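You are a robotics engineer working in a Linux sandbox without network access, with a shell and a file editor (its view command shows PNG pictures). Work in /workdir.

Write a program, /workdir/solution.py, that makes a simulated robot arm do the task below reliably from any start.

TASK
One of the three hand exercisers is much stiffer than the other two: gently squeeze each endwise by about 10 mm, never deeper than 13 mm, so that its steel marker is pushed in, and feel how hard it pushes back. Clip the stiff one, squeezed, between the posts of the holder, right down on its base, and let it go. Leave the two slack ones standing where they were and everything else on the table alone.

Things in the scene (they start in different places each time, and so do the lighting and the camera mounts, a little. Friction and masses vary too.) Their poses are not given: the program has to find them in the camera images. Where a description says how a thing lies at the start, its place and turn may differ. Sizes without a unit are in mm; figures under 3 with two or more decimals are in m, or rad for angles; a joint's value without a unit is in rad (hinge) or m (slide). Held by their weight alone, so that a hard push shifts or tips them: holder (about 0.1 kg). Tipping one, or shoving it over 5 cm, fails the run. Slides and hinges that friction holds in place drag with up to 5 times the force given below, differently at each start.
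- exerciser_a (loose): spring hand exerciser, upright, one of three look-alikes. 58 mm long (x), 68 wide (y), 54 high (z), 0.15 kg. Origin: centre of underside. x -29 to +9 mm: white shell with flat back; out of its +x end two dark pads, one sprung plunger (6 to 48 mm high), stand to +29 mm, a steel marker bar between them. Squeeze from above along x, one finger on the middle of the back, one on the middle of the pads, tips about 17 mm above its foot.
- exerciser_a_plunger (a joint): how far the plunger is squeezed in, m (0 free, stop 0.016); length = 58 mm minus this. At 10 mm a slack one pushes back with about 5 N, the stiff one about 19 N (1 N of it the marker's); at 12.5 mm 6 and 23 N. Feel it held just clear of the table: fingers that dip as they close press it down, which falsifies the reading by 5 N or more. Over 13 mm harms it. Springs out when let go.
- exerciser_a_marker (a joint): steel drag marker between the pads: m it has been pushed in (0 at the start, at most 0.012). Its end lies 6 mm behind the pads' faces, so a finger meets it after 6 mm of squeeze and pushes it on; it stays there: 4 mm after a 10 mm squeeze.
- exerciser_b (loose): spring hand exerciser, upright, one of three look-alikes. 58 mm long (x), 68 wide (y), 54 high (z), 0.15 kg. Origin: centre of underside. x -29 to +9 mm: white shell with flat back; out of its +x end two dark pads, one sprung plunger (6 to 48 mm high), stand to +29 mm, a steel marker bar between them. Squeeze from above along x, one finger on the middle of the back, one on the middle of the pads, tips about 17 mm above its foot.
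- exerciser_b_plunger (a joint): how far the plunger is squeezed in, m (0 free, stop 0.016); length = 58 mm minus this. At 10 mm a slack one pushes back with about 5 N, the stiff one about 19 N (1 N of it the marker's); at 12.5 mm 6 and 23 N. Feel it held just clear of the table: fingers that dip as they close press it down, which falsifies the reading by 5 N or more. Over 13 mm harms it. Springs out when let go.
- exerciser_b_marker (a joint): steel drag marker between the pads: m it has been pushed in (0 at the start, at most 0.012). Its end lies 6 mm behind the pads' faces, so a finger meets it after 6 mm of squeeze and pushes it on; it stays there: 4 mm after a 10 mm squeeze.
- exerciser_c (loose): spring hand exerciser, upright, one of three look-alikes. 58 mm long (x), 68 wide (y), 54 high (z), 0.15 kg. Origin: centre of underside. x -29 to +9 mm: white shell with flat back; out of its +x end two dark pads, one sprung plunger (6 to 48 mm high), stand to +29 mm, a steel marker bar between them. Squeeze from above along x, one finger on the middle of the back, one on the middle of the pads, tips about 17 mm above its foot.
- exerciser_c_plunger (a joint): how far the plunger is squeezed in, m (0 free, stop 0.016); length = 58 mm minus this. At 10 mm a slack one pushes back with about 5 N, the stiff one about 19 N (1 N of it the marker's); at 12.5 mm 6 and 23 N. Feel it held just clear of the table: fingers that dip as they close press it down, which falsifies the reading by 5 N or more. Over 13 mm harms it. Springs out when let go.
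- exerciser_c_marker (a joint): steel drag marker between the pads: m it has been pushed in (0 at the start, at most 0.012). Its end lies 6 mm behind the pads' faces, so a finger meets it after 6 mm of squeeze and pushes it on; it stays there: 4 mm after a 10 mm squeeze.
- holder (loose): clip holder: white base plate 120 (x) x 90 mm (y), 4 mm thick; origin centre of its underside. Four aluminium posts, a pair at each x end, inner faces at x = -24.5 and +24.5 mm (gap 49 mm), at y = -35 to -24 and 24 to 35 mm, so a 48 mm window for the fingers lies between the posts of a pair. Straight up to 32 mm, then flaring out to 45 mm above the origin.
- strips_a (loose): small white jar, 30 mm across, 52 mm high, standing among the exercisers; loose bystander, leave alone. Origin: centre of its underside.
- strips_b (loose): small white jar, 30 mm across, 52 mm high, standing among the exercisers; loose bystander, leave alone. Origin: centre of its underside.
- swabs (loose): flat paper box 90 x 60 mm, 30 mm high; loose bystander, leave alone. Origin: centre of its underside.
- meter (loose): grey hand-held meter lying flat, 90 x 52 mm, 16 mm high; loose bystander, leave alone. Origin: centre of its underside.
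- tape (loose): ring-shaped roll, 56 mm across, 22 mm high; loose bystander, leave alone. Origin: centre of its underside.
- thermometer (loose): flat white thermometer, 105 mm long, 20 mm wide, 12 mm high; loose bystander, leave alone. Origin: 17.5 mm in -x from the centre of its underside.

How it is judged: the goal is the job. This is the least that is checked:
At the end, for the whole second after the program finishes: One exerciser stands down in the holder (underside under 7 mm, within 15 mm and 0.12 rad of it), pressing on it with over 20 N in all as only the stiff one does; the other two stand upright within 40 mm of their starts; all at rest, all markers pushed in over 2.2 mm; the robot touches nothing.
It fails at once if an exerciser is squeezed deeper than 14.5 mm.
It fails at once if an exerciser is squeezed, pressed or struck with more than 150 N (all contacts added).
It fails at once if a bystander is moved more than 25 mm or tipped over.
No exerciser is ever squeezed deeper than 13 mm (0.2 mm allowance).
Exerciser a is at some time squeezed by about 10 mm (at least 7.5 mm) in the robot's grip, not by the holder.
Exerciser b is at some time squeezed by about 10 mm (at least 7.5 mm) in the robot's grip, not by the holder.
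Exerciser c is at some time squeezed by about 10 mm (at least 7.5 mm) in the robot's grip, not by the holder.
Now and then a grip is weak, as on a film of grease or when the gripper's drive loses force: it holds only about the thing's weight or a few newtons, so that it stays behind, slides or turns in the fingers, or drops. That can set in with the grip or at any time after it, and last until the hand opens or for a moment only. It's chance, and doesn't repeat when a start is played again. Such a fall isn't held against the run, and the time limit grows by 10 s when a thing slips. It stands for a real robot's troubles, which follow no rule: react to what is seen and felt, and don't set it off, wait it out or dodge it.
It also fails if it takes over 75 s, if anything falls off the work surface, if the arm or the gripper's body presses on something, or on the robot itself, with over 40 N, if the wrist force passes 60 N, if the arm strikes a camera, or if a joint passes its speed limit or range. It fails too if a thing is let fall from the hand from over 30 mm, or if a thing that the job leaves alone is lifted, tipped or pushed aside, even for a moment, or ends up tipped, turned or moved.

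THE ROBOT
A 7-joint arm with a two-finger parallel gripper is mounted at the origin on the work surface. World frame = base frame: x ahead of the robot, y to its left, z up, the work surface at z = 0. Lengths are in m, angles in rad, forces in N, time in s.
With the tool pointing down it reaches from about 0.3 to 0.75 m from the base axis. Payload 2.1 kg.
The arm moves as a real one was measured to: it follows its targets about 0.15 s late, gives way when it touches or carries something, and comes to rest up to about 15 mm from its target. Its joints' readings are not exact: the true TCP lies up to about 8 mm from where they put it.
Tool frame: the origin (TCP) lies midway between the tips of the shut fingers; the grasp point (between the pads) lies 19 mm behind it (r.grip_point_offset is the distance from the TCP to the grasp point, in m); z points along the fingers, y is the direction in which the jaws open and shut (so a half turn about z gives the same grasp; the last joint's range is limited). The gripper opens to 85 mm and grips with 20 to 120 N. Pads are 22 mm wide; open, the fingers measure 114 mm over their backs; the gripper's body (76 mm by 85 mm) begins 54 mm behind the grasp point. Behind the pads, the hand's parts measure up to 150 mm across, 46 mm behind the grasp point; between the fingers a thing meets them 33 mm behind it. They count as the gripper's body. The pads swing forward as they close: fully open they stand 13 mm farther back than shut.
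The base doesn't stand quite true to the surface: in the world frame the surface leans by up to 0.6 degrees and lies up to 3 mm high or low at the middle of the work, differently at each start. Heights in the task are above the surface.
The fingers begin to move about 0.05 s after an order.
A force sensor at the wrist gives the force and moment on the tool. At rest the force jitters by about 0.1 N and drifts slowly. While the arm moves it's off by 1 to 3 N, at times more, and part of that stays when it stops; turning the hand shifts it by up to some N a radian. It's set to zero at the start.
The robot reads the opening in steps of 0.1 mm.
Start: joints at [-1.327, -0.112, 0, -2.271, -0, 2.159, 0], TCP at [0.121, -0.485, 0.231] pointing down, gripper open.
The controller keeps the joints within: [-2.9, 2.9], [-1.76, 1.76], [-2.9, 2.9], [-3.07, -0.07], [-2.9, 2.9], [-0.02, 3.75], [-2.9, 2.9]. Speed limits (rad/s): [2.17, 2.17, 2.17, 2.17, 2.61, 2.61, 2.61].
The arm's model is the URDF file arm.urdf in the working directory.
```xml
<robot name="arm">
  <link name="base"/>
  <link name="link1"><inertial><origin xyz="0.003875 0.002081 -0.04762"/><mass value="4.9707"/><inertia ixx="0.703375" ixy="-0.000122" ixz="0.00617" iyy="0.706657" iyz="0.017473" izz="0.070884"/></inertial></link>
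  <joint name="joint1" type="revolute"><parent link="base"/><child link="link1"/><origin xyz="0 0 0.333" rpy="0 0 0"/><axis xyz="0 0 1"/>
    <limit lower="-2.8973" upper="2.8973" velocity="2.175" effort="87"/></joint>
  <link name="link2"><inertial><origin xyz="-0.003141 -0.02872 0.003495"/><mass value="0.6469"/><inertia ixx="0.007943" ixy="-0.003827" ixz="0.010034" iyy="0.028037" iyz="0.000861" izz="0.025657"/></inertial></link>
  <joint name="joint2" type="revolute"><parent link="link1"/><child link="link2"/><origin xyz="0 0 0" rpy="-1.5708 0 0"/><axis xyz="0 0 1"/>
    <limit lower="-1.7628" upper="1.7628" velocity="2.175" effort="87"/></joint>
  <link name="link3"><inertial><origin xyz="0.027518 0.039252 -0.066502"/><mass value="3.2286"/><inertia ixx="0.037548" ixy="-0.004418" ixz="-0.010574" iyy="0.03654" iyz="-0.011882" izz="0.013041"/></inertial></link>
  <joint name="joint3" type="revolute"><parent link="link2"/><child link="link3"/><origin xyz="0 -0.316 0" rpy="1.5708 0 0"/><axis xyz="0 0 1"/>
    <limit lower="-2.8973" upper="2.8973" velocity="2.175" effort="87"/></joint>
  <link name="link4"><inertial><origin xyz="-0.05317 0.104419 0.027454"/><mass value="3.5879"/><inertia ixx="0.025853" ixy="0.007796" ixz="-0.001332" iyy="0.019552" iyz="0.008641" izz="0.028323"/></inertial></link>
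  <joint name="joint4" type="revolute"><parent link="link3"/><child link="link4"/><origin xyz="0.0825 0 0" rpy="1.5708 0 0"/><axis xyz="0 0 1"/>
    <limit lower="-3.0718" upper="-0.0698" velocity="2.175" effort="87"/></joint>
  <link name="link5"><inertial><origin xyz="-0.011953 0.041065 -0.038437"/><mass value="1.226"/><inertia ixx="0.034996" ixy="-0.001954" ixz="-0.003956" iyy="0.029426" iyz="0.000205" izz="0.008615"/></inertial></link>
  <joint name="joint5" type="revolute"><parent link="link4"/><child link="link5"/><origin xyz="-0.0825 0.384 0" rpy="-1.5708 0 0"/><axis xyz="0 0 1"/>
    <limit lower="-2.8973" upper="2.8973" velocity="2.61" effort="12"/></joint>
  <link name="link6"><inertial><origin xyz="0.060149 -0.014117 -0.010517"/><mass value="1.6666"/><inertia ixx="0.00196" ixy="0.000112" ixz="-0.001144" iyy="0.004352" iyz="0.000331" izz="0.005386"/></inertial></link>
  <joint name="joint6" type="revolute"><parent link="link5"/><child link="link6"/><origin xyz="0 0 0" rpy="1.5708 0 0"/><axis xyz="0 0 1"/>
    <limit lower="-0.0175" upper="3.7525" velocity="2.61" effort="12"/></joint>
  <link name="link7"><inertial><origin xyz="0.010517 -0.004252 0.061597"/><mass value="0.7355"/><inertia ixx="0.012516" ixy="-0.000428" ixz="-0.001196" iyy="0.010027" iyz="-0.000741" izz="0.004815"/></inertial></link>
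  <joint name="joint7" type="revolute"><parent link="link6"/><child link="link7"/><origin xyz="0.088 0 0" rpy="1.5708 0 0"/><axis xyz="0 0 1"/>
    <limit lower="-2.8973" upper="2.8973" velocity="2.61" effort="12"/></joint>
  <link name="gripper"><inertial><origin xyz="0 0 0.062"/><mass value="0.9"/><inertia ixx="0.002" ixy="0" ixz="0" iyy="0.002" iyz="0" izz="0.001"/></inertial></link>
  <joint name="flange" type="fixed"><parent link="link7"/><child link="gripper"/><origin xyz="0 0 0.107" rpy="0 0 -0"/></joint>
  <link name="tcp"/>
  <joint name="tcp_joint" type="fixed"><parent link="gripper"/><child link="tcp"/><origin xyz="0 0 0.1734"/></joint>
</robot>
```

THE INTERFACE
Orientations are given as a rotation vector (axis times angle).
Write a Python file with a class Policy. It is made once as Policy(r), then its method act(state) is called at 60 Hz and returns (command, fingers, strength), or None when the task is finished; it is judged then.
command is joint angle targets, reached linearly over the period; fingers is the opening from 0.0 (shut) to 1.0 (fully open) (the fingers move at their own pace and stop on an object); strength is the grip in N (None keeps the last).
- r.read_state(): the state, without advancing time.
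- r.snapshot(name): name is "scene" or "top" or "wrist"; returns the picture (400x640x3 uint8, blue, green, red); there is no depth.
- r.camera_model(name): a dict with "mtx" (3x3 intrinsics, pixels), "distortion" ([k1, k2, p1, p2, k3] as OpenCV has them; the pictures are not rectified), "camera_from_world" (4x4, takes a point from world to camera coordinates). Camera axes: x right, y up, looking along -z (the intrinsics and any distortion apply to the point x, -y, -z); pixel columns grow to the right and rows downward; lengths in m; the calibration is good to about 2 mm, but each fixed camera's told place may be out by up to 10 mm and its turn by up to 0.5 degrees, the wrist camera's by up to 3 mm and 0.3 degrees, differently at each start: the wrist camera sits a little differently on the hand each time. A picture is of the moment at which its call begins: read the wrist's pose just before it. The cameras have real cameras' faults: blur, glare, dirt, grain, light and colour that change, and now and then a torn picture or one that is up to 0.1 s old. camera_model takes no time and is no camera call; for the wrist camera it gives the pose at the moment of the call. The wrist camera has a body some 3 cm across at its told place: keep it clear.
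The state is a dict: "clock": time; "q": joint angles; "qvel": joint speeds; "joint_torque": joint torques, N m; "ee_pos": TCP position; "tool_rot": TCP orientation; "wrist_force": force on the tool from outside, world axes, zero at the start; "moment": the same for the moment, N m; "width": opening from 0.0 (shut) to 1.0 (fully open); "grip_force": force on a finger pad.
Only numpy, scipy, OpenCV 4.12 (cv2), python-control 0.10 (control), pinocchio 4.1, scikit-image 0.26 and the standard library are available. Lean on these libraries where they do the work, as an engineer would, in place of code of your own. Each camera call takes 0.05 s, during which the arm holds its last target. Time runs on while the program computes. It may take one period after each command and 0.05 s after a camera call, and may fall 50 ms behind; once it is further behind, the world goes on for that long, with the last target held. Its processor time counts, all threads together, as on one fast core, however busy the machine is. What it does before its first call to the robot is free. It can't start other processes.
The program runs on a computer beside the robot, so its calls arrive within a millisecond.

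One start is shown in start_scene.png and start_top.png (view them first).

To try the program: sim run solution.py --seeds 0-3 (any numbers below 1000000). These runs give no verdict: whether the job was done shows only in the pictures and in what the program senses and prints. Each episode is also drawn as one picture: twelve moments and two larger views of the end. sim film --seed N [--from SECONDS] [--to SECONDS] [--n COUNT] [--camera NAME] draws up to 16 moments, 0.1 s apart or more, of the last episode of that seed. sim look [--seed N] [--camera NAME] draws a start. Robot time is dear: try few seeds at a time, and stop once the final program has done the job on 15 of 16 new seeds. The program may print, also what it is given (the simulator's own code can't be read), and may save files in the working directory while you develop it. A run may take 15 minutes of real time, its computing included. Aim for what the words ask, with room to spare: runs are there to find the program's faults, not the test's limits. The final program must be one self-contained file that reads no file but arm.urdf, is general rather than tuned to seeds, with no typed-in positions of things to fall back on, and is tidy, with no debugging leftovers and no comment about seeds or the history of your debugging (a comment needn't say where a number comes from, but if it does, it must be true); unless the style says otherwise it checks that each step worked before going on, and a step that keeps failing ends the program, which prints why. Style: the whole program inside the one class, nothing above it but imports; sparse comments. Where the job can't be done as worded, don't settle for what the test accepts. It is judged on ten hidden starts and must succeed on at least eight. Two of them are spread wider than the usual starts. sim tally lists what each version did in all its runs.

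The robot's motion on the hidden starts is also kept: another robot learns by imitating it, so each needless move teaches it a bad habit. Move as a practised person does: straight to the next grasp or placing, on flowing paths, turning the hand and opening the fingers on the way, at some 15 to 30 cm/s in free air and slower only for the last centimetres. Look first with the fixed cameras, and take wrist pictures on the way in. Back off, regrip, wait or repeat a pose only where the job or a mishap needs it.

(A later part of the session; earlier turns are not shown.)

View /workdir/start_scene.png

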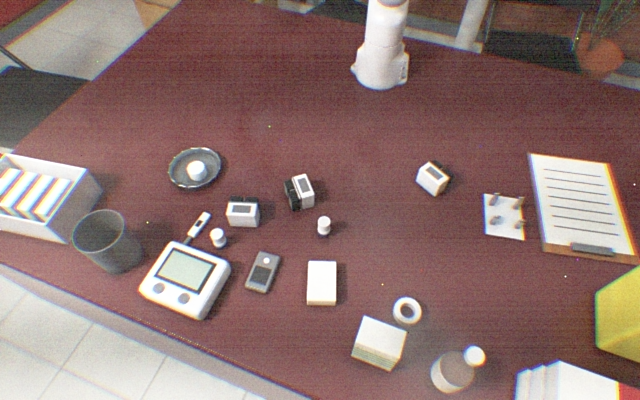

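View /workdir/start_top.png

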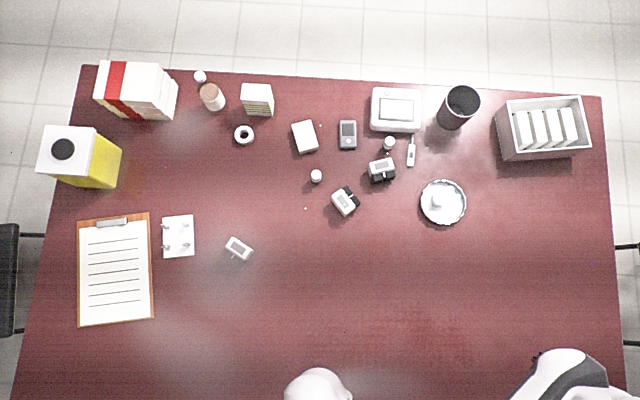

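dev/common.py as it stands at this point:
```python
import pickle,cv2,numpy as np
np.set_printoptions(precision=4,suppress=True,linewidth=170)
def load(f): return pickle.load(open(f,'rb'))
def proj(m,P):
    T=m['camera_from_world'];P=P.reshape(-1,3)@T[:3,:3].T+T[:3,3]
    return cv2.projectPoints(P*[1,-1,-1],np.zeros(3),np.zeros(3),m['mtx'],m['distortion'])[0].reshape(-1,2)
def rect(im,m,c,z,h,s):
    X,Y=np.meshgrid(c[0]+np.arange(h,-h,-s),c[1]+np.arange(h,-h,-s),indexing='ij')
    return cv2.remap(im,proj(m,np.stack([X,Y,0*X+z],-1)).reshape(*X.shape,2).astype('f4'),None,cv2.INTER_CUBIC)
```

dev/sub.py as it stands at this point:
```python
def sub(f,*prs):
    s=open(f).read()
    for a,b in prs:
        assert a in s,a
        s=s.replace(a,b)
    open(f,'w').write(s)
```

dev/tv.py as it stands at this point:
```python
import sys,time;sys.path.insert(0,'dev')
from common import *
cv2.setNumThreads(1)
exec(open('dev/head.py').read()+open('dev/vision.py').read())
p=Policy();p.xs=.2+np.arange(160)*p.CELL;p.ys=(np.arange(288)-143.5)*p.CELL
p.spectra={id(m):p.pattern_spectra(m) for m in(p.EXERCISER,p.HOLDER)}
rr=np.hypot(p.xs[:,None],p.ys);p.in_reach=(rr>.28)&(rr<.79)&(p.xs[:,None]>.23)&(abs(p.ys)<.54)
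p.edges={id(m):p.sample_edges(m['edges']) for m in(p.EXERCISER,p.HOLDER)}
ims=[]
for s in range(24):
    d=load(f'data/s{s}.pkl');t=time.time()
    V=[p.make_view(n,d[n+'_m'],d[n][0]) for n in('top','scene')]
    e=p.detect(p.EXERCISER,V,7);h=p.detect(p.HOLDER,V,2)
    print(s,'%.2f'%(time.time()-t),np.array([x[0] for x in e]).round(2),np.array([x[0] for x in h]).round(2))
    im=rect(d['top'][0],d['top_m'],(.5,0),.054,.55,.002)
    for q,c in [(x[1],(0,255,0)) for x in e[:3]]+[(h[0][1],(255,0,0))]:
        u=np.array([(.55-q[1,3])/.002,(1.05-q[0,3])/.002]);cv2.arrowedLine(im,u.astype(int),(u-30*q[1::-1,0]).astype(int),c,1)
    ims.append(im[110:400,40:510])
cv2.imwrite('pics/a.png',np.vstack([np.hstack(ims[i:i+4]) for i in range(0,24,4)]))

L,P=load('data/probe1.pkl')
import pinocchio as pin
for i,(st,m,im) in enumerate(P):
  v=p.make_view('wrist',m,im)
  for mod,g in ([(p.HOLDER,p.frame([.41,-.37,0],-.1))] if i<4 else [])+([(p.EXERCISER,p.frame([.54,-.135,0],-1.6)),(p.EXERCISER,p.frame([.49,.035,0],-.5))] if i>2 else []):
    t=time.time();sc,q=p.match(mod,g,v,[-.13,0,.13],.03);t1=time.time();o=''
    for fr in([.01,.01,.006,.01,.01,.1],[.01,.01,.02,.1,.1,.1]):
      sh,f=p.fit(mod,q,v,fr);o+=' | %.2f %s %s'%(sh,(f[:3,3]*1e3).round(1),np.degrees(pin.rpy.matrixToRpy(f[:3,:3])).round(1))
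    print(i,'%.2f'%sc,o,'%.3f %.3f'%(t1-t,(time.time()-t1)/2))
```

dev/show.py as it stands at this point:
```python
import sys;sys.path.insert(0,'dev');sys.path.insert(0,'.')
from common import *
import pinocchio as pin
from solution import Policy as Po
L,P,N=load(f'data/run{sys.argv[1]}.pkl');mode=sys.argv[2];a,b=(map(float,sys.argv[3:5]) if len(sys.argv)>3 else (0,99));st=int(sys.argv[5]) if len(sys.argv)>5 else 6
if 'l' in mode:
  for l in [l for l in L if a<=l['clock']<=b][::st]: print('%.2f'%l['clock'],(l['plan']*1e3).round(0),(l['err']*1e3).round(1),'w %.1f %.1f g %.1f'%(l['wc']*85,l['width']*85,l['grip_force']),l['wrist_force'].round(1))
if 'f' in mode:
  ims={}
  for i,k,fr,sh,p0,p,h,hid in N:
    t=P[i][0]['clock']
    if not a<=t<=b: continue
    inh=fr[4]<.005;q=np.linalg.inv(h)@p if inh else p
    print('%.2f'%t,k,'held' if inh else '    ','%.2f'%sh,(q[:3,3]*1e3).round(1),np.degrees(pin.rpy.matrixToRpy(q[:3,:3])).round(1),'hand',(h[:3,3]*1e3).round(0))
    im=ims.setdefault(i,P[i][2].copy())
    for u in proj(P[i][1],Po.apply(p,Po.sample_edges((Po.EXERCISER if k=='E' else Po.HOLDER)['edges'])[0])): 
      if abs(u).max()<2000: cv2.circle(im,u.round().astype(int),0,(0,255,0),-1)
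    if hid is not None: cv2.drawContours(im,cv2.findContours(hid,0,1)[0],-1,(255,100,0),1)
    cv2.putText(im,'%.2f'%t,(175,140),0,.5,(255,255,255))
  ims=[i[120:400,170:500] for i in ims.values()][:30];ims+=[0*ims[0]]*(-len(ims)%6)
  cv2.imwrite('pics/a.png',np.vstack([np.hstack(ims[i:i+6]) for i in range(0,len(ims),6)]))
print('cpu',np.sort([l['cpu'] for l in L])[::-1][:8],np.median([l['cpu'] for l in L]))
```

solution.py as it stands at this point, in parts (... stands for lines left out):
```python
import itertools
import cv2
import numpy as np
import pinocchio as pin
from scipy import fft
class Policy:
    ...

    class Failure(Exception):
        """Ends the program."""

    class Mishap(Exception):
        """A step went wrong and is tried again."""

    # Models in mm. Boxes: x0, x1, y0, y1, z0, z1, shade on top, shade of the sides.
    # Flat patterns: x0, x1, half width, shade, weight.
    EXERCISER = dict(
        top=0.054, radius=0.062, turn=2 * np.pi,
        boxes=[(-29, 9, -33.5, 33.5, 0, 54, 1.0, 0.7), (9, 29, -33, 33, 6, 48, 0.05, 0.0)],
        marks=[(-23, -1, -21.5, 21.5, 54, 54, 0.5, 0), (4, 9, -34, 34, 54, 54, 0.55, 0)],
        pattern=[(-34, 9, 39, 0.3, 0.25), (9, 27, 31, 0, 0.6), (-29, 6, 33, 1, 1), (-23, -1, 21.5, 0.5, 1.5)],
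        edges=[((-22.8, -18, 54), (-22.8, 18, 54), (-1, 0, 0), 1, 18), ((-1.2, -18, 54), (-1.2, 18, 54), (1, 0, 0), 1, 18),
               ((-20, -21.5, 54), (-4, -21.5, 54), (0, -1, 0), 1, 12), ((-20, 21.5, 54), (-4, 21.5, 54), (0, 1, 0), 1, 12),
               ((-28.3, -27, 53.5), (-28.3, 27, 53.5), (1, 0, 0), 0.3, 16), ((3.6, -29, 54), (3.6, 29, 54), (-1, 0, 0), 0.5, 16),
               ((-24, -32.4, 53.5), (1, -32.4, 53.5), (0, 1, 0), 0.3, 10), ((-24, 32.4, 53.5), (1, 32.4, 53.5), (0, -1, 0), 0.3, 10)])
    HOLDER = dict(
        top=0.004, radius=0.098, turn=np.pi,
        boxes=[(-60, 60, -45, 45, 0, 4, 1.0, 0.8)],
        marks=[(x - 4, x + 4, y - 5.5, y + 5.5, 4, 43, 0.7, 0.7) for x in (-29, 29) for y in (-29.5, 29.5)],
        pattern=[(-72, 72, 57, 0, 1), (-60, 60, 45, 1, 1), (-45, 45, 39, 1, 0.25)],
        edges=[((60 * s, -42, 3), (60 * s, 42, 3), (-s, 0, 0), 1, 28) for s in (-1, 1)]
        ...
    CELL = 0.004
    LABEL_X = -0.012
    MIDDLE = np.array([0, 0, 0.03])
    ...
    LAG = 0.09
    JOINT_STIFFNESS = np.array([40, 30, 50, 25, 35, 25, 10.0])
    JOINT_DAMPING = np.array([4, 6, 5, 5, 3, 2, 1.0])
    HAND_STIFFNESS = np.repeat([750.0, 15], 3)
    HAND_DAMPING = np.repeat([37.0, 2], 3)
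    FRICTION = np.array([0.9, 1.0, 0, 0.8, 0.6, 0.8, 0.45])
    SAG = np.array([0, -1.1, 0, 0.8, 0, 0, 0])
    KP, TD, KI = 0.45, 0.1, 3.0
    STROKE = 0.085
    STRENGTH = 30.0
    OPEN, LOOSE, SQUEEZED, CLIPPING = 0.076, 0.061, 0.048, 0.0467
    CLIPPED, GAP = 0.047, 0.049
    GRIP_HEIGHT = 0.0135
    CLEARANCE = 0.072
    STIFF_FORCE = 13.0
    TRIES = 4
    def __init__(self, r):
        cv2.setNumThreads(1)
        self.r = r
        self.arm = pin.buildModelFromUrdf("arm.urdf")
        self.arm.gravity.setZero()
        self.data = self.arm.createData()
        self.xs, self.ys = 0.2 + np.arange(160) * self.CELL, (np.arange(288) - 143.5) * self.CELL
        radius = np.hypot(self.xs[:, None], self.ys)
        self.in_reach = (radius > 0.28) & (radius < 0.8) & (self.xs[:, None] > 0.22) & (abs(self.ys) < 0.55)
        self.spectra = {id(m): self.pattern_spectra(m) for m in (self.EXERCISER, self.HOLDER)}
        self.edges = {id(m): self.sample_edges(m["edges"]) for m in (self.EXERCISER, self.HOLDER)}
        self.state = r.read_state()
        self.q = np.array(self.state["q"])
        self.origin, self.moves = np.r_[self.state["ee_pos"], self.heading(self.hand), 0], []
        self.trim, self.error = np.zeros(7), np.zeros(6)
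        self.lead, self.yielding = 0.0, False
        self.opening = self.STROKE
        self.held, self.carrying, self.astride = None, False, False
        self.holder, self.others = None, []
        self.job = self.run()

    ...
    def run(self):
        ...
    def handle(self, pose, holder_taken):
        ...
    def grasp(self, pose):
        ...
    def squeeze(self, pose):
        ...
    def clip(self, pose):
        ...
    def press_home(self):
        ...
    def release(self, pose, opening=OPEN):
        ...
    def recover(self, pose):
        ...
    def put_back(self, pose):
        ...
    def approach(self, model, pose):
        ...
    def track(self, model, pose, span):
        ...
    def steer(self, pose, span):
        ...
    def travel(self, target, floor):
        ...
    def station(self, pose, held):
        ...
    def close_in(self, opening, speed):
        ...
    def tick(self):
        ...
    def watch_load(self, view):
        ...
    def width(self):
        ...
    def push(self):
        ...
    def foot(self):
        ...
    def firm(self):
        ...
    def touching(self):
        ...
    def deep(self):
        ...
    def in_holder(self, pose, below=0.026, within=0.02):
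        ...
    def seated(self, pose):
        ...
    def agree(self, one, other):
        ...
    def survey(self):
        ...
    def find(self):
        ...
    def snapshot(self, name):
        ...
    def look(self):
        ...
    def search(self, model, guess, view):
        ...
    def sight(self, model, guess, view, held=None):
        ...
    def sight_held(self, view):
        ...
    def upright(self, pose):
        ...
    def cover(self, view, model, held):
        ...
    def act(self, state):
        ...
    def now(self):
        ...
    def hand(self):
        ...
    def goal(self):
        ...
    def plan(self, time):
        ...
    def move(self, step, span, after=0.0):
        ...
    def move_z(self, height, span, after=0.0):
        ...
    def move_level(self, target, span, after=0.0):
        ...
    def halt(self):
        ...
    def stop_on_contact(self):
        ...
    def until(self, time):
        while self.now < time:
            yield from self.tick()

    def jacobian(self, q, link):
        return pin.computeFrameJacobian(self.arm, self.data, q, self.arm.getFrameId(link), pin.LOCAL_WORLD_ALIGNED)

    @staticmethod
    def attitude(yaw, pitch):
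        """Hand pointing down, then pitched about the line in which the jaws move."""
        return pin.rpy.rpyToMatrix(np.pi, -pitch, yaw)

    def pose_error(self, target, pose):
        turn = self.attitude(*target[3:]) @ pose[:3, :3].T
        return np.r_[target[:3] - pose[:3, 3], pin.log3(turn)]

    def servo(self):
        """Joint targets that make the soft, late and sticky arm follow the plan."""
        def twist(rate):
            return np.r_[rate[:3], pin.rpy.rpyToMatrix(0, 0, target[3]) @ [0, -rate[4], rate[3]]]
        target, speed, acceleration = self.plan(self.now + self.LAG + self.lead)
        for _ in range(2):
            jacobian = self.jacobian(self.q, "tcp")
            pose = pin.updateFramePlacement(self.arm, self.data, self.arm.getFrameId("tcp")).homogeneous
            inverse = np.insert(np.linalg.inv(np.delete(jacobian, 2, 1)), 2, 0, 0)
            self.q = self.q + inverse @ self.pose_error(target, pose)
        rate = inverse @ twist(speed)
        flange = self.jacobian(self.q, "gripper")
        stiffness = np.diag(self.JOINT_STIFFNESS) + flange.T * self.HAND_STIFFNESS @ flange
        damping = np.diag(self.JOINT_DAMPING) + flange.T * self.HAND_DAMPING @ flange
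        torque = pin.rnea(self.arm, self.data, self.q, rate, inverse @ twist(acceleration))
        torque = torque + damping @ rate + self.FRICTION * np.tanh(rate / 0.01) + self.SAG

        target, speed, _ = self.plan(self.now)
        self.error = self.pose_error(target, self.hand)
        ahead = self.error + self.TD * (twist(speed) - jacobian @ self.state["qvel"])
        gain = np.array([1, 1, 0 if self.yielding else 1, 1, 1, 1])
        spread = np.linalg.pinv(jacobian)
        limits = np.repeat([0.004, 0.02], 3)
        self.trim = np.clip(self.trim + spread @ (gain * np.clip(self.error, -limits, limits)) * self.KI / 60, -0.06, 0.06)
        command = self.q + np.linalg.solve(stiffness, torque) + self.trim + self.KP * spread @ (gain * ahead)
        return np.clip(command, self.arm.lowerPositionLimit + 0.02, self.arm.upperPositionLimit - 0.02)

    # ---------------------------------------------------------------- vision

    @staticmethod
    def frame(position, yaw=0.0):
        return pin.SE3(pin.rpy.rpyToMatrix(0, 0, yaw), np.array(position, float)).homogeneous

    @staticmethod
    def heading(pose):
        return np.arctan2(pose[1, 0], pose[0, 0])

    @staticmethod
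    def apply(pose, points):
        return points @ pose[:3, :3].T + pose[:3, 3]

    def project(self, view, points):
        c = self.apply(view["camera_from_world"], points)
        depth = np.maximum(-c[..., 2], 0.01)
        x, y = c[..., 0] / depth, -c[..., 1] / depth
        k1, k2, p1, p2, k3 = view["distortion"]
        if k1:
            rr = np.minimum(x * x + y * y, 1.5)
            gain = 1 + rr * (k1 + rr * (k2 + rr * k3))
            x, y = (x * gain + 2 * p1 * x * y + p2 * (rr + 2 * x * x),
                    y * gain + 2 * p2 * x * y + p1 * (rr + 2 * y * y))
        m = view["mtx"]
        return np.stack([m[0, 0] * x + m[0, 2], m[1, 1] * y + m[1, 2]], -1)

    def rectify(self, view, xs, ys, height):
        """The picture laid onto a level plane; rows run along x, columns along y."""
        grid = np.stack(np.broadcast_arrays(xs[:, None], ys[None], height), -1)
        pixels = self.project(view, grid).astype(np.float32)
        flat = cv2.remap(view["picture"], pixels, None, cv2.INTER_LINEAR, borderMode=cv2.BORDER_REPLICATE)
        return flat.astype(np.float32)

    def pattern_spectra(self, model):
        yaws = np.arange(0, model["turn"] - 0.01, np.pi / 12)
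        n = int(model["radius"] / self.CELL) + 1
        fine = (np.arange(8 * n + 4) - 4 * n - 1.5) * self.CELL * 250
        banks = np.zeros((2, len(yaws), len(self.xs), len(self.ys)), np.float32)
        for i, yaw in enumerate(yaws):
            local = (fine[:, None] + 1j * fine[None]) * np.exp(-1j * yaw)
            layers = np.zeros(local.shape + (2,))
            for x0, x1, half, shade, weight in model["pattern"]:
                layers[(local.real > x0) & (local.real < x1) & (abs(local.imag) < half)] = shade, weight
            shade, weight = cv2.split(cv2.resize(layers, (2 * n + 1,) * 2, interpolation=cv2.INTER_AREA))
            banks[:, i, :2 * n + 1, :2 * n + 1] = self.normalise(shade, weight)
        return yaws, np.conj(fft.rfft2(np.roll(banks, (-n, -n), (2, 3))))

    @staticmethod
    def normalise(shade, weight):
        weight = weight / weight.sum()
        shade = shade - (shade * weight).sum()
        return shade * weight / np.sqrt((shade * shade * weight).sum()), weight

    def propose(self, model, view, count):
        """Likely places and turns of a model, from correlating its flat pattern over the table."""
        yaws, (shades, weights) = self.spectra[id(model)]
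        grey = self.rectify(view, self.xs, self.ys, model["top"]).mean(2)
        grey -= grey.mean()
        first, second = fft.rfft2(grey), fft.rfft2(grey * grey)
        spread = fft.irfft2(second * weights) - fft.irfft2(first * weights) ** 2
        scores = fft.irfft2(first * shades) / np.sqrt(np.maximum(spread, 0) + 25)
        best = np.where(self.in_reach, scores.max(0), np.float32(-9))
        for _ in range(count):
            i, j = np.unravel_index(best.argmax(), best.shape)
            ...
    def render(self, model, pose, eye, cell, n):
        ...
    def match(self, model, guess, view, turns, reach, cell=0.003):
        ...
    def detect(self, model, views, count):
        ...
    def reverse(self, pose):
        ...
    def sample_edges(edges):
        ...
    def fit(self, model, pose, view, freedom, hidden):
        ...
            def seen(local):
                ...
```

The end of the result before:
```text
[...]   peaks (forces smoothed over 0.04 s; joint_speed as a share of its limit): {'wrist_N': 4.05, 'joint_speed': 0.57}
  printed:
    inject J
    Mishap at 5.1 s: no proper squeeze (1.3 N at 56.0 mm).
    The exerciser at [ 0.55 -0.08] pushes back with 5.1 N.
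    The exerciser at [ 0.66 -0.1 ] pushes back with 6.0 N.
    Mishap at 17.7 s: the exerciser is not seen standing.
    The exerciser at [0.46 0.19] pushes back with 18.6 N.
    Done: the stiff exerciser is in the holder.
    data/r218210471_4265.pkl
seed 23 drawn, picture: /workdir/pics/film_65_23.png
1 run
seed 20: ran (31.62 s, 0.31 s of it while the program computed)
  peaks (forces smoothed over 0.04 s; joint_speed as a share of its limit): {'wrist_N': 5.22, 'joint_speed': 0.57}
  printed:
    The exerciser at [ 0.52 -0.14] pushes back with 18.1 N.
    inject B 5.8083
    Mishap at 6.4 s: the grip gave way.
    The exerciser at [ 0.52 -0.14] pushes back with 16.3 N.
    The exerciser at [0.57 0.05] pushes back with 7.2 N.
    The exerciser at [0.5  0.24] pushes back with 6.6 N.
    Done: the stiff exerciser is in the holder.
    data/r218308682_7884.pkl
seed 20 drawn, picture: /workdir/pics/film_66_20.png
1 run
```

```bash
cd /workdir; python3 dev/show.py 23 f 0 20
```

View /workdir/pics/a.png

```text
2.62 E      0.79 [551.1 -82.2  -1.6] [ -0.3  -0.  -18. ] hand [ 498. -133.  102.]
2.83 E      0.81 [549.  -83.8   1.8] [  0.8  -0.  -17.9] hand [ 525. -109.   93.]
3.02 E      0.88 [548.1 -85.2   3.1] [ -0.4   0.1 -17.7] hand [542. -93.  88.]
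3.48 E      0.94 [548.3 -86.1   6.1] [  0.1   0.  -18.3] hand [548. -85.  75.]
3.76 E      0.96 [548.8 -85.8   7.8] [  0.2  -0.  -17.7] hand [548. -85.  40.]
5.26 E held 0.64 [-2.2 -1.1  9.2] [-179.2   -0.    90.3] hand [550. -86.  24.]
5.62 E held 0.64 [-2.  -1.1  9.3] [-179.2   -0.    90.3] hand [553. -86.  26.]
6.81 E      0.93 [552.7 -84.8   7.3] [ -0.   -0.1 -17.5] hand [555. -86.  18.]
9.14 E      0.94 [549.  -84.    7.2] [  0.2  -0.1 -17.7] hand [552. -84.  22.]
11.22 E      0.10 [ 665.1 -102.7   -0.3] [ 0.   0.  53.3] hand [631. -88.  85.]
11.43 E      0.01 [ 669.7 -107.7   -0. ] [-0.  -0.  52.9] hand [641. -89.  85.]
11.62 E      0.07 [ 663.2 -102.8   -1.1] [ 0.  -0.  56.5] hand [648. -89.  85.]
11.82 E      0.08 [ 663.  -103.4   -1. ] [ 0.  -0.  55.8] hand [651. -90.  85.]
12.03 E      0.08 [ 662.9 -103.5   -1. ] [-0.  -0.  55.9] hand [652. -90.  85.]
12.22 E      0.08 [ 662.9 -103.5   -1. ] [-0.   0.  55.9] hand [652. -90.  85.]
12.43 E      0.08 [ 663.  -103.6   -0.9] [-0.  -0.  55.8] hand [652. -89.  85.]
12.62 E      0.08 [ 662.9 -103.6   -1. ] [-0.  -0.  55.9] hand [652. -89.  85.]
12.82 E      0.09 [ 662.9 -103.4   -1. ] [-0.  0. 56.] hand [652. -89.  85.]
13.03 E      0.08 [657.9 -96.5   0.1] [-0.   0.  63.6] hand [659. -93.  95.]
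13.22 E      0.37 [657.4 -99.3   2.6] [-0.   0.1 55.3] hand [ 675. -107.  116.]
13.43 E      0.67 [656.6 -99.    2.3] [-0.   0.  55.8] hand [ 690. -117.  133.]
13.62 E      0.65 [656.2 -98.9   1.7] [-0.  0. 56.] hand [ 692. -119.  135.]
13.82 E      0.68 [656.3 -98.9   2. ] [ 0.   0.  55.8] hand [ 692. -119.  135.]
14.03 E      0.69 [656.2 -98.7   3. ] [-0.   0.  56.1] hand [ 687. -117.  135.]
14.22 E      0.41 [656.8 -99.1   2.5] [-0.   0.  55.9] hand [ 673. -108.  135.]
14.99 E      0.10 [655.6 -97.1   2.8] [-0.   0.  56.7] hand [655. -99.  84.]
15.28 E      0.16 [657.7 -96.9   5.6] [ 0.   0.1 54.6] hand [656. -99.  38.]
17.51 E      0.38 [654.7 -95.7   9.3] [ 0.1  0.1 56. ] hand [655. -98.  19.]
17.57 E      0.36 [654.8 -95.7   9. ] [ 0.1  0.1 56. ] hand [655. -98.  19.]
17.64 E      0.36 [654.8 -95.9   9. ] [ 0.   0.2 55.7] hand [655. -98.  19.]
19.16 E      0.26 [ 656.7 -100.5    0.3] [ 0.  -0.  56.7] hand [656. -99. 170.]
cpu [0.468  0.3868 0.0547 0.0545 0.0475 0.0471 0.0466 0.0456] 0.0
```

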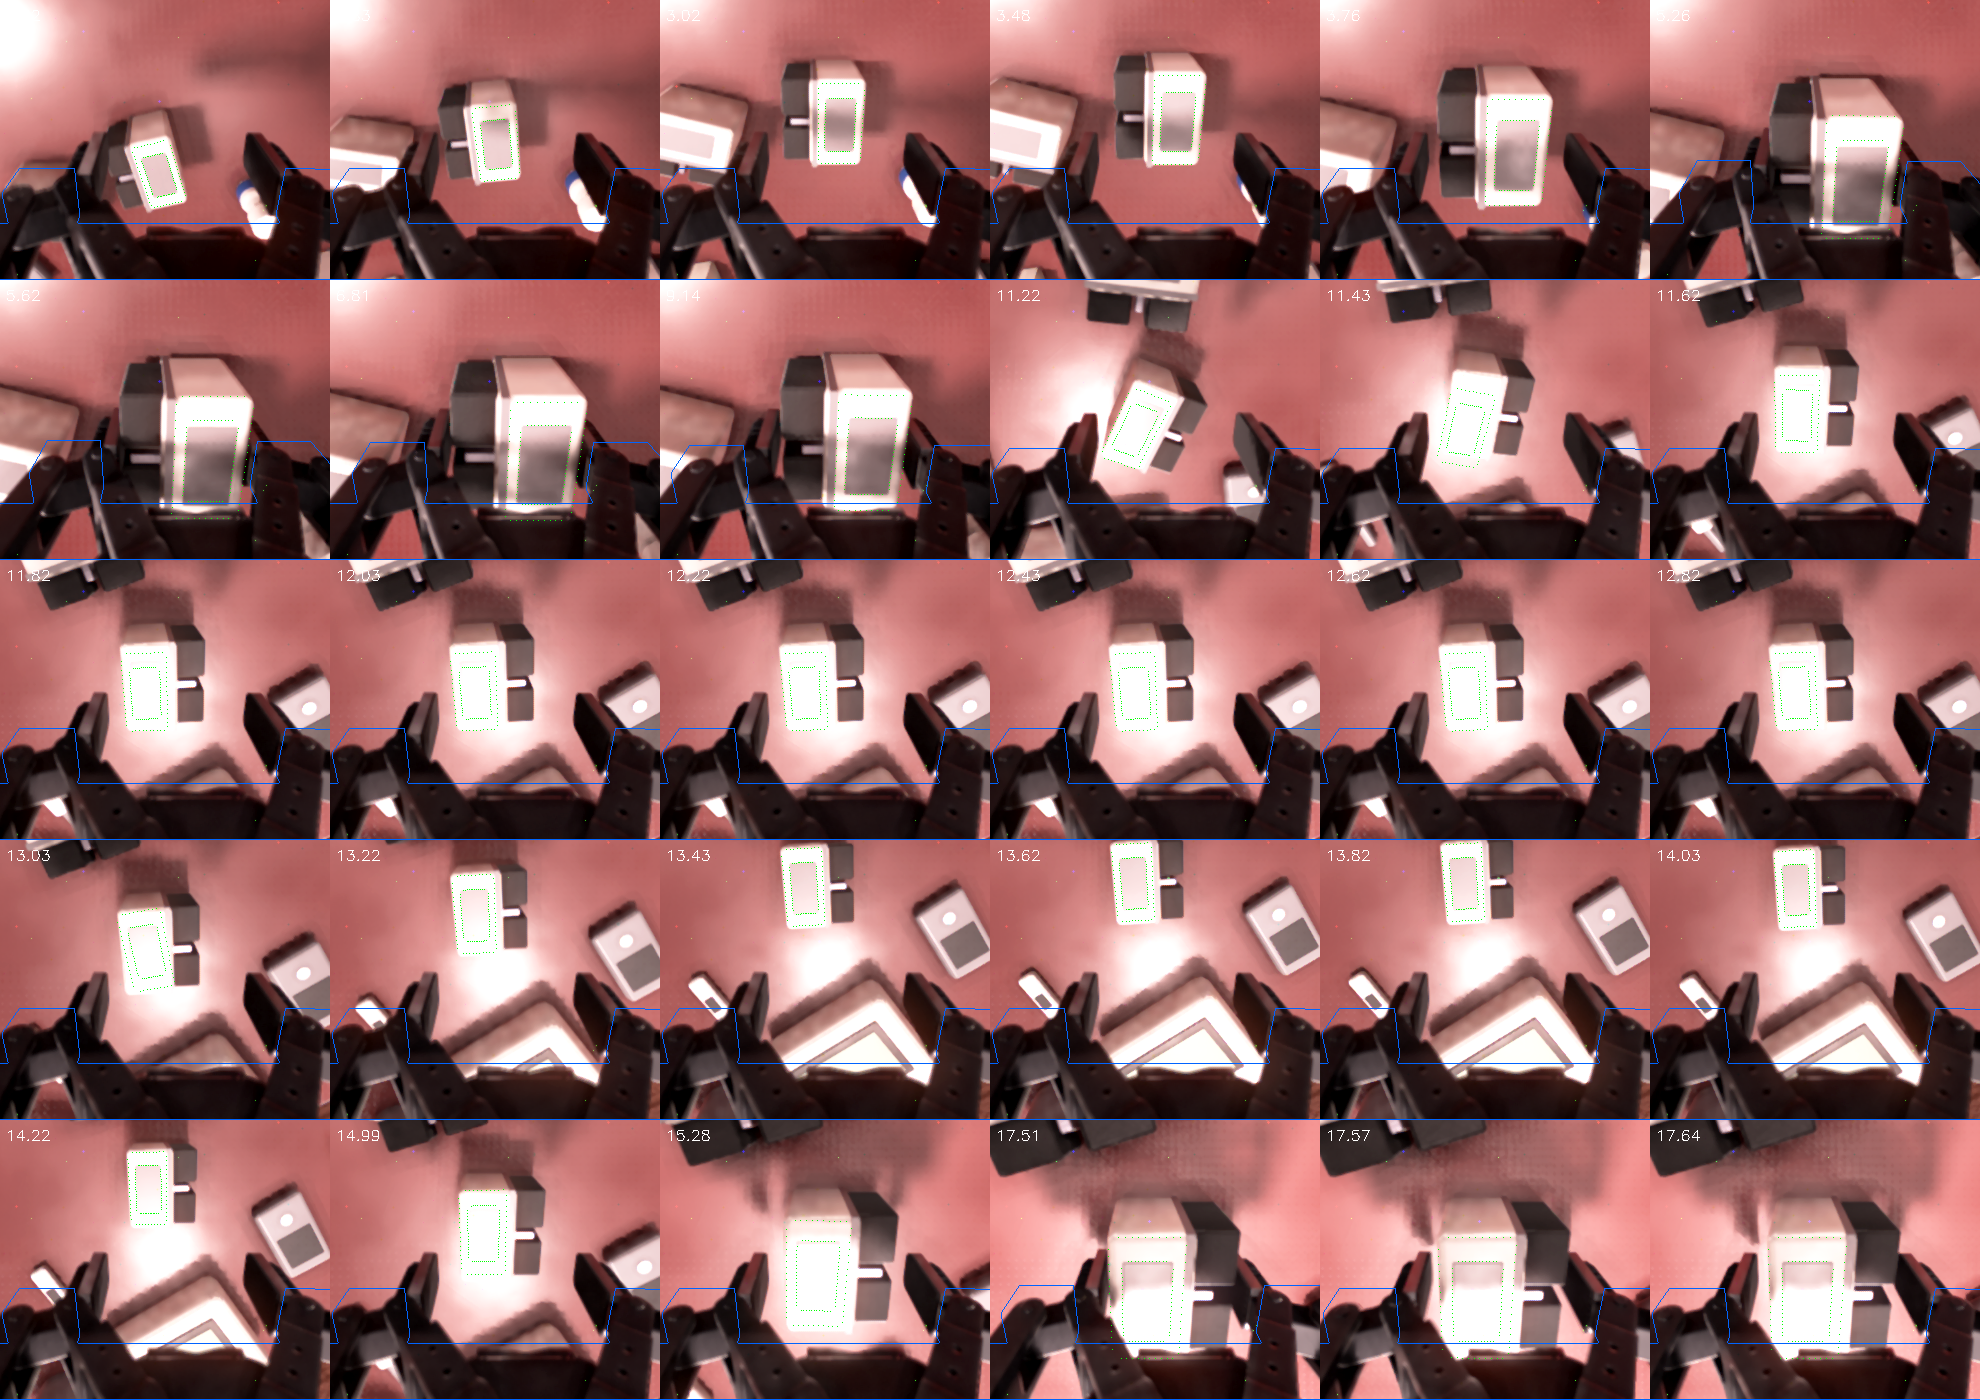

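```bash
cd /workdir; python3 - <<'E'
import sys;sys.path.insert(0,'dev')
from common import *
ims=[]
for s,t in((23,3.76),(23,3.48),(18,3.3),(11,3.4)):
    L,P,N=load(f'data/run{s}.pkl');n=min(N,key=lambda n:abs(P[n[0]][0]['clock']-t));T=n[5]
    X,Y=np.meshgrid(np.arange(-45,45,.2),np.arange(-50,50,.2));W=np.c_[X.ravel(),Y.ravel(),0*X.ravel()+48]/1e3@T[:3,:3].T+T[:3,3]
    im=cv2.remap(P[n[0]][2],proj(P[n[0]][1],W).reshape(*X.shape,2).astype('f4'),None,cv2.INTER_CUBIC)
    for x in(9,23,29):
        for y in(-33,-5,0,5,33): cv2.circle(im,(225+5*x,250+5*y),1,(0,255,0),-1)
    ims.append(im)
cv2.imwrite('pics/a.png',np.hstack(ims))
E
```

View /workdir/pics/a.png

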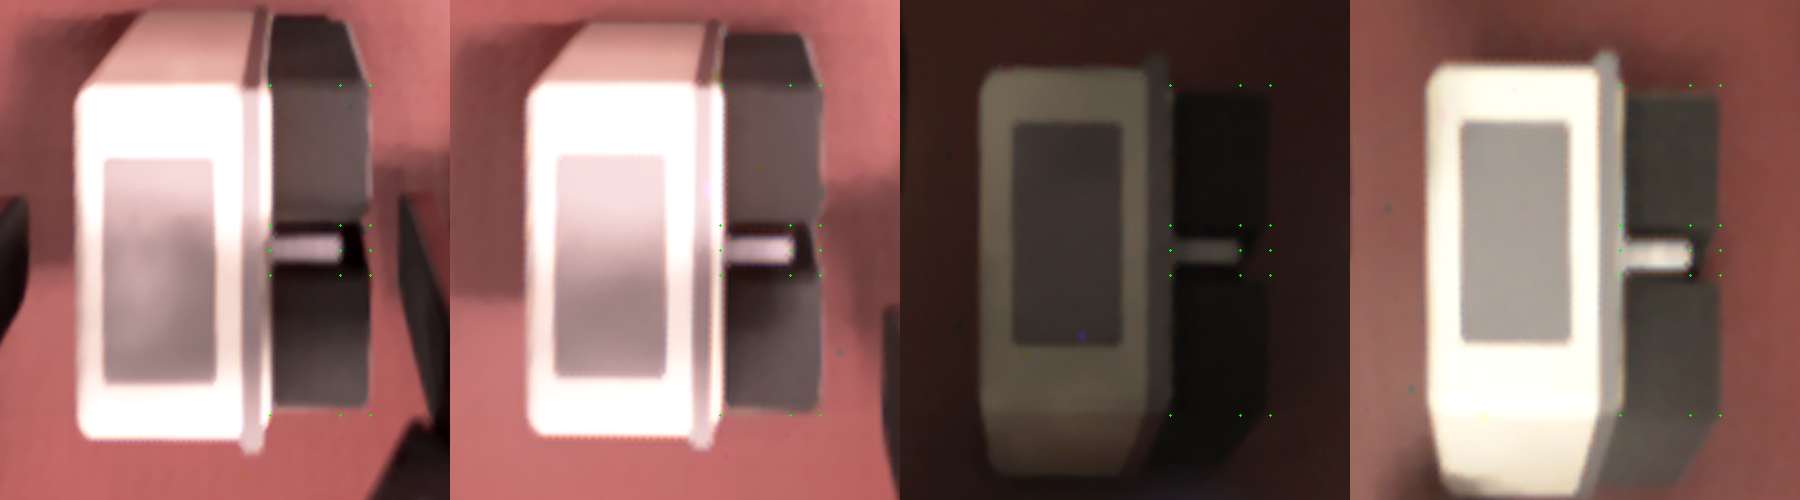

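```bash
cd /workdir; cp solution.py dev/old.py; python3 - <<'E'
import sys;sys.path.insert(0,'dev')
from sub import sub
s=open('dev/head.py').read();a=s.index('    # Models in mm');b=s.index('    CELL =')
s=s[:a]+'''    # Models: top and radius in m, the rest in mm.
    #   boxes, marks: x0, x1, y0, y1, z0, z1, shade on top, shade of the sides
    #   pattern (seen from above): x0, x1, half width, shade, weight
    #   edges, glare_edges (mirrored in y): start, end, way to the bright side, weight, number of points
    EXERCISER = dict(
        top=0.054, radius=0.062, turn=2 * np.pi,
        boxes=[(-29, 9, -33.5, 33.5, 0, 54, 1.0, 0.7), (9, 29, -33, 33, 6, 48, 0.05, 0.0)],
        marks=[(-23, -1, -21.5, 21.5, 54, 54, 0.5, 0), (4, 9, -34, 34, 54, 54, 0.55, 0)],
        pattern=[(-34, 9, 39, 0.3, 0.25), (9, 27, 31, 0, 0.6), (-29, 6, 33, 1, 1), (-23, -1, 21.5, 0.5, 1.5)],
        edges=[((-22.8, 1, 54), (-22.8, 18, 54), (-1, 0, 0), 1, 9),
               ((-1.2, 1, 54), (-1.2, 18, 54), (1, 0, 0), 1, 9),
               ((-20, 21.5, 54), (-4, 21.5, 54), (0, 1, 0), 1, 12),
               ((-28.3, 2, 53.5), (-28.3, 27, 53.5), (1, 0, 0), 0.3, 8),
               ((3.6, 2, 54), (3.6, 29, 54), (-1, 0, 0), 0.5, 8),
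               ((-24, 32.4, 53.5), (1, 32.4, 53.5), (0, -1, 0), 0.3, 10)],
        glare_edges=[((9.2, 8, 48), (9.2, 28, 48), (-1, 0, 0), 1, 12),
                     ((29, 9, 48), (29, 28, 48), (1, 0, 0), 0.5, 8),
                     ((11, 32, 48), (18, 32, 48), (0, 1, 0), 0.5, 6),
                     ((11, 2, 48), (17, 2, 48), (0, -1, 0), 1, 6)])
    HOLDER = dict(
        top=0.004, radius=0.098, turn=np.pi,
        boxes=[(-60, 60, -45, 45, 0, 4, 1.0, 0.8)],
        marks=[(x - 4, x + 4, y - 5.5, y + 5.5, 4, 43, 0.7, 0.7) for x in (-29, 29) for y in (-29.5, 29.5)],
        pattern=[(-72, 72, 57, 0, 1), (-60, 60, 45, 1, 1), (-45, 45, 39, 1, 0.25)],
        edges=[((60, 1.5, 3), (60, 42, 3), (-1, 0, 0), 1, 14),
               ((-60, 1.5, 3), (-60, 42, 3), (1, 0, 0), 1, 14),
               ((-57, 45, 3), (57, 45, 3), (0, -1, 0), 1, 32)],
        glare_edges=[])
'''+s[b:]
s=s.replace('self.sample_edges(m["edges"])','self.sample_edges(m)')
open('dev/head.py','w').write(s)
s=open('dev/vision.py').read();a=s.index('    @staticmethod\n    def sample_edges')
s=s[:a]+'''    @staticmethod
    def sample_edges(model):
        """Edge points with their direction, bright side, weight and whether they serve only in glare."""
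        rows = []
        for spare, edges in enumerate((model["edges"], model["glare_edges"])):
            for (start, end, bright, weight, count), mirror in itertools.product(edges, ([1, 1, 1], [1, -1, 1])):
                start, end, bright = np.array([start, end, bright]) * mirror
                along = (end - start) / np.linalg.norm(end - start)
                rows += [np.r_[p / 1000, along, bright, weight, spare] for p in np.linspace(start, end, count)]
        rows = np.array(rows)
        return rows[:, :3], rows[:, 3:6], rows[:, 6:9], rows[:, 9], rows[:, 10] > 0

    @staticmethod
    def find_edges(green, pixels, normals, reach):
        """Along each normal: offset of the steepest rise, whether it is an edge, and the darkest and brightest level."""
        steps = np.arange(-reach - 1, reach + 1.1, 0.5)
        probes = (pixels[:, None] + normals[:, None] * steps[:, None]).astype(np.float32)
        profile = cv2.remap(green, probes, None, cv2.INTER_LINEAR, borderMode=cv2.BORDER_REPLICATE)
        slope, steps = profile[:, 2:] - profile[:, :-2], steps[1:-1]
        peak = (slope * (1 - 0.4 * (steps / reach) ** 2))[:, 1:-1].argmax(1) + 1
        before, at, after = (slope[np.arange(len(peak)), peak + k] for k in (-1, 0, 1))
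        offset = steps[peak] + np.clip(0.25 * (after - before) / np.maximum(2 * at - before - after, 1e-3), -0.5, 0.5)
        sharp = (at > np.minimum(1.2 + 0.025 * profile.mean(1), 5)) & (at >= 0.9 * np.maximum(before, after))
        return offset, sharp, profile.min(1), profile.max(1)

    def fit(self, model, start, view, freedom, hidden):
        """Refines a pose on the model's edges. Returns the share of edge points found, and the pose.

        freedom is how far the pose may stray along and about its own axes; hidden masks the picture."""
        points, along, bright, weights, spare = self.edges[id(model)]
        green = cv2.GaussianBlur(view["picture"][..., 1].astype(np.float32), (0, 0), 0.7)
        centre = self.frame([0, 0, model["top"]])
        motions = np.concatenate([np.broadcast_to(np.eye(3), (len(points), 3, 3)),
                                  np.cross(np.eye(3), points[:, None] - centre[:3, 3])], 1)
        # The seventh unknown is how many pixels overexposed areas bleed into their surroundings.
        prior = np.diag(1 / np.square([*freedom, 0.5]))
        twist, pose = np.zeros(6), start
        for reach in (8, 4, 2.5, 2):
            pixels, ahead, lit = self.project(view, self.apply(pose, points + np.array([0 * along, along, bright]) / 1000))
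            normals = (ahead - pixels)[:, ::-1] * [1, -1]
            normals *= np.sign(((lit - pixels) * normals).sum(1))[:, None]
            normals /= np.linalg.norm(normals, axis=1)[:, None] + 1e-9
            offset, sharp, darkest, brightest = self.find_edges(green, pixels, normals, reach)
            washed_out = ~sharp & (darkest > 225)
            visible = ((pixels > 3) & (pixels < [636, 396])).all(1) & ~washed_out
            visible[visible] = hidden[pixels[visible, 1].astype(int), pixels[visible, 0].astype(int)] == 0
            trust = weights * visible * (~spare | (washed_out.mean() > 0.15))
            moved = self.project(view, self.apply(pose, points[:, None] + 1e-5 * motions)) - pixels[:, None]
            jacobian = np.c_[np.einsum("nkc,nc->nk", moved, normals) / 1e-5, brightest > 245]
            step = np.zeros(7)
            for scale in (reach / 2, reach / 3, reach / 4):
                weighted = jacobian.T * sharp * trust / (1 + ((offset - jacobian @ step) / scale) ** 2) ** 2
                step = np.linalg.solve(weighted @ jacobian + prior, weighted @ offset - prior @ np.r_[twist, 0])
            twist += step[:6]
            pose = start @ centre @ pin.exp6(twist).homogeneous @ np.linalg.inv(centre)
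        agreeing = sharp & (abs(offset - jacobian @ step) < 1.2)
        return float(trust @ agreeing / max(trust.sum(), 0.35 * weights[~spare].sum())), pose
'''
open('dev/vision.py','w').write(s)
E
cat dev/head.py dev/task.py dev/motion.py dev/vision.py > solution.py
sed -i "s/Po.sample_edges((Po.EXERCISER if k=='E' else Po.HOLDER)\['edges'\])/Po.sample_edges(Po.EXERCISER if k=='E' else Po.HOLDER)/" dev/show.py
cat > dev/replay.py <<'E'
import sys;sys.path.insert(0,'dev');sys.path.insert(0,'.')
from common import *
from solution import Policy
p=Policy.__new__(Policy);p.edges={id(m):p.sample_edges(m) for m in(p.EXERCISER,p.HOLDER)}
for s in sys.argv[2:]:
  L,P,N=load(f'data/run{s}.pkl')
  for i,k,fr,sh,p0,p1,h,hid in N:
    v=dict(P[i][1],picture=cv2.medianBlur(P[i][2],3) if 0 else P[i][2]);s2,p2=p.fit(p.EXERCISER if k=='E' else p.HOLDER,p0,v,fr,hid)
    if sys.argv[1]=='a' or abs(s2-sh)>.12 or (sh>.55 and np.linalg.norm((p2-p1)[:3,3])>.0012): print(s,'%.2f'%P[i][0]['clock'],k,'held' if fr[4]<.005 else '    ','%.2f'%sh,(p1[:3,3]*1e3).round(1),'-> %.2f'%s2,(p2[:3,3]*1e3).round(1),'%.1f %.1f'%(np.degrees(p.heading(p1)),np.degrees(p.heading(p2))))
E
python3 dev/replay.py a 23; python3 dev/replay.py d 5 6 7 9 11 12 14 15 16 18 19 13 20 4
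```

```text
23 2.62 E      0.79 [551.1 -82.2  -1.6] -> 1.00 [549.3 -85.8   3.3] -18.0 -18.1
23 2.83 E      0.81 [549.  -83.8   1.8] -> 0.96 [548.3 -86.    5.1] -17.9 -18.1
23 3.02 E      0.88 [548.1 -85.2   3.1] -> 1.00 [547.9 -86.6   5.5] -17.7 -17.8
23 3.48 E      0.94 [548.3 -86.1   6.1] -> 1.00 [548.4 -86.7   7.5] -18.3 -18.0
23 3.76 E      0.96 [548.8 -85.8   7.8] -> 1.00 [548.9 -86.    8.1] -17.7 -17.8
23 5.26 E held 0.64 [548.3 -87.8  15.2] -> 0.79 [548.4 -87.7  15.4] -18.1 -18.1
23 5.62 E held 0.64 [551.4 -87.6  16.4] -> 0.99 [552.1 -85.7  16.6] -17.7 -17.6
23 6.81 E      0.93 [552.7 -84.8   7.3] -> 0.96 [552.7 -85.    7.5] -17.5 -17.4
23 9.14 E      0.94 [549.  -84.    7.2] -> 0.98 [549.2 -84.2   7.5] -17.7 -17.6
23 11.22 E      0.10 [ 665.1 -102.7   -0.3] -> 0.74 [661.8 -97.5   3.5] 53.3 52.9
23 11.43 E      0.01 [ 669.7 -107.7   -0. ] -> 0.75 [ 669.  -102.4   -1. ] 52.9 56.3
23 11.62 E      0.07 [ 663.2 -102.8   -1.1] -> 0.84 [658.1 -97.9   5.9] 56.5 56.1
23 11.82 E      0.08 [ 663.  -103.4   -1. ] -> 0.82 [657.6 -97.9   7. ] 55.8 56.0
23 12.03 E      0.08 [ 662.9 -103.5   -1. ] -> 0.84 [657.7 -98.    7.1] 55.9 56.1
23 12.22 E      0.08 [ 662.9 -103.5   -1. ] -> 0.83 [657.6 -98.    7.2] 55.9 56.0
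23 12.43 E      0.08 [ 663.  -103.6   -0.9] -> 0.83 [657.6 -97.9   7.1] 55.8 56.0
23 12.62 E      0.08 [ 662.9 -103.6   -1. ] -> 0.86 [657.6 -98.    7.1] 55.9 56.0
23 12.82 E      0.09 [ 662.9 -103.4   -1. ] -> 0.91 [657.4 -97.6   7.5] 56.0 55.8
23 13.03 E      0.08 [657.9 -96.5   0.1] -> 0.87 [656.3 -97.6   7.5] 63.6 55.7
23 13.22 E      0.37 [657.4 -99.3   2.6] -> 0.94 [656.2 -98.2   7.5] 55.3 55.4
23 13.43 E      0.67 [656.6 -99.    2.3] -> 0.94 [655.8 -98.4   7.5] 55.8 55.8
23 13.62 E      0.65 [656.2 -98.9   1.7] -> 0.93 [655.6 -98.2   8.5] 56.0 55.9
23 13.82 E      0.68 [656.3 -98.9   2. ] -> 0.94 [655.6 -98.2   8.8] 55.8 55.8
23 14.03 E      0.69 [656.2 -98.7   3. ] -> 0.95 [655.6 -98.1   9.3] 56.1 55.8
23 14.22 E      0.41 [656.8 -99.1   2.5] -> 0.93 [656.  -98.4   9. ] 55.9 55.8
23 14.99 E      0.10 [655.6 -97.1   2.8] -> 0.82 [658.5 -98.    5.9] 56.7 56.1
23 15.28 E      0.16 [657.7 -96.9   5.6] -> 0.71 [656.8 -95.4   9.2] 54.6 56.2
23 17.51 E      0.38 [654.7 -95.7   9.3] -> 0.75 [654.1 -94.8   9.9] 56.0 56.6
23 17.57 E      0.36 [654.8 -95.7   9. ] -> 0.28 [655.1 -97.6   6.7] 56.0 61.1
23 17.64 E      0.36 [654.8 -95.9   9. ] -> 0.48 [656.2 -95.9   6.6] 55.7 57.9
23 19.16 E      0.26 [ 656.7 -100.5    0.3] -> 0.95 [ 655.6 -100.1    6.7] 56.7 55.4
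23 20.71 E      0.60 [460.8 192.   -1. ] -> 0.87 [460.1 190.1   2.3] 164.0 161.0
23 20.91 E      0.76 [460.4 190.    2.8] -> 0.88 [460.9 190.1   3.1] 161.3 161.2
23 21.11 E      0.83 [461.1 192.1  -0.8] -> 0.94 [460.7 190.3   2.5] 161.4 161.0
23 21.56 E      0.89 [460.  191.3   2.1] -> 0.94 [459.9 190.2   4. ] 161.1 161.1
23 21.84 E      0.94 [460.1 190.8   5.1] -> 0.98 [460.  190.5   5.5] 161.2 161.2
23 23.19 E held 0.85 [454.8 193.4  10.4] -> 0.89 [454.3 192.2  10.1] 161.0 161.1
23 23.57 E held 0.81 [453.3 194.6  20.9] -> 0.92 [452.9 193.3  21.2] 161.1 161.1
23 23.94 E held 0.80 [452.7 193.8  68.7] -> 0.91 [452.1 192.   68.9] 161.2 161.3
23 24.32 E held 0.81 [456.5 163.2  70.7] -> 0.92 [455.9 161.7  70.8] 161.4 161.5
23 24.69 E held 0.81 [465.4  85.2  71.3] -> 0.88 [465.1  84.2  71.5] 162.0 162.0
23 25.07 E held 0.81 [479.7 -36.1  72.2] -> 0.89 [479.3 -37.4  72.3] 162.9 162.9
23 25.44 E held 0.85 [ 494.2 -160.8   71.3] -> 0.92 [ 494.1 -161.    71.4] 163.8 163.8
23 25.82 E held 0.87 [ 506.2 -262.8   70.7] -> 0.88 [ 506.  -263.5   70.8] 164.7 164.7
23 25.82 H      0.89 [ 517.3 -328.7   11.5] -> 0.90 [ 517.2 -328.7   11.3] 167.1 167.1
23 26.02 E held 0.84 [ 509.8 -296.8   70.6] -> 0.88 [ 509.6 -297.3   70.6] 164.9 164.9
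23 26.02 H      1.00 [ 517.2 -327.8   11.5] -> 0.99 [ 517.2 -327.6   11.1] 167.0 167.0
23 26.23 E held 0.87 [ 512.2 -314.9   70.6] -> 0.90 [ 512.3 -314.7   70.6] 165.1 165.0
23 26.23 H      1.00 [ 517.1 -327.6   11.5] -> 1.00 [ 517.1 -327.5   11.4] 166.9 167.0
23 26.46 E held 0.87 [ 511.9 -326.    70.6] -> 0.90 [ 511.9 -325.9   70.7] 167.0 167.0
23 26.46 H      1.00 [ 517.1 -327.5   11.4] -> 1.00 [ 517.1 -327.4   11.3] 167.0 166.9
23 26.68 E held 0.87 [ 511.1 -326.3   67.6] -> 0.90 [ 511.1 -326.1   67.6] 167.1 167.1
23 26.68 H      1.00 [ 517.1 -327.5   11.5] -> 1.00 [ 517.1 -327.4   11.3] 166.9 166.8
23 28.23 E      0.89 [ 513.  -327.3   12.9] -> 0.96 [ 513.  -327.4   12.9] 167.2 167.2
23 28.23 H      0.99 [ 518.1 -326.6   10.9] -> 0.99 [ 518.1 -326.5   10.9] 167.2 167.2
11 2.73 E      0.89 [611.5 -73.8  -5.4] -> 0.99 [607.7 -74.7  -0.9] 95.8 95.6
11 2.92 E      0.92 [609.7 -73.6  -3.3] -> 1.00 [607.5 -74.2  -0.3] 96.1 96.0
11 3.12 E      0.95 [609.7 -73.4  -2.9] -> 1.00 [608.3 -73.6  -0.8] 96.5 96.4
11 7.22 E      0.67 [530.6  75.4  -1.9] -> 0.90 [530.6  73.3   0.2] 100.2 100.1
11 7.42 E      0.67 [530.9  75.9  -2.1] -> 0.98 [530.3  74.1   0.5] 100.3 100.1
11 7.62 E      0.83 [531.6  75.9  -2.7] -> 1.00 [531.1  75.2  -1. ] 100.9 100.4
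11 8.09 E      0.94 [532.2  76.3  -2.8] -> 1.00 [531.   75.9  -0.9] 101.3 101.1
11 8.38 E      0.94 [532.7  77.2  -2.5] -> 1.00 [531.2  76.7  -0.8] 101.2 101.1
11 10.59 E      0.89 [531.8  79.6  -3.5] -> 0.96 [530.2  79.3  -2.1] 101.3 101.5
15 2.09 E      0.95 [ 520.6 -246.3   -0.8] -> 0.96 [ 520.1 -245.8    1.2] 157.8 157.6
15 12.53 H      0.73 [ 494.  -391.1   -0.7] -> 0.75 [ 495.6 -389.8    5.9] -5.8 -5.9
13 14.39 E held 0.58 [521.  252.7  53. ] -> 0.90 [520.9 265.3  43.6] -12.7 -14.0
20 7.46 E held 0.40 [ 503.  -133.4   90.5] -> 0.28 [ 502.7 -133.    90.5] -148.4 -148.3
4 16.23 E      0.95 [686.2 -25.5   4.5] -> 0.96 [686.1 -24.9   5.9] -12.8 -12.8
```

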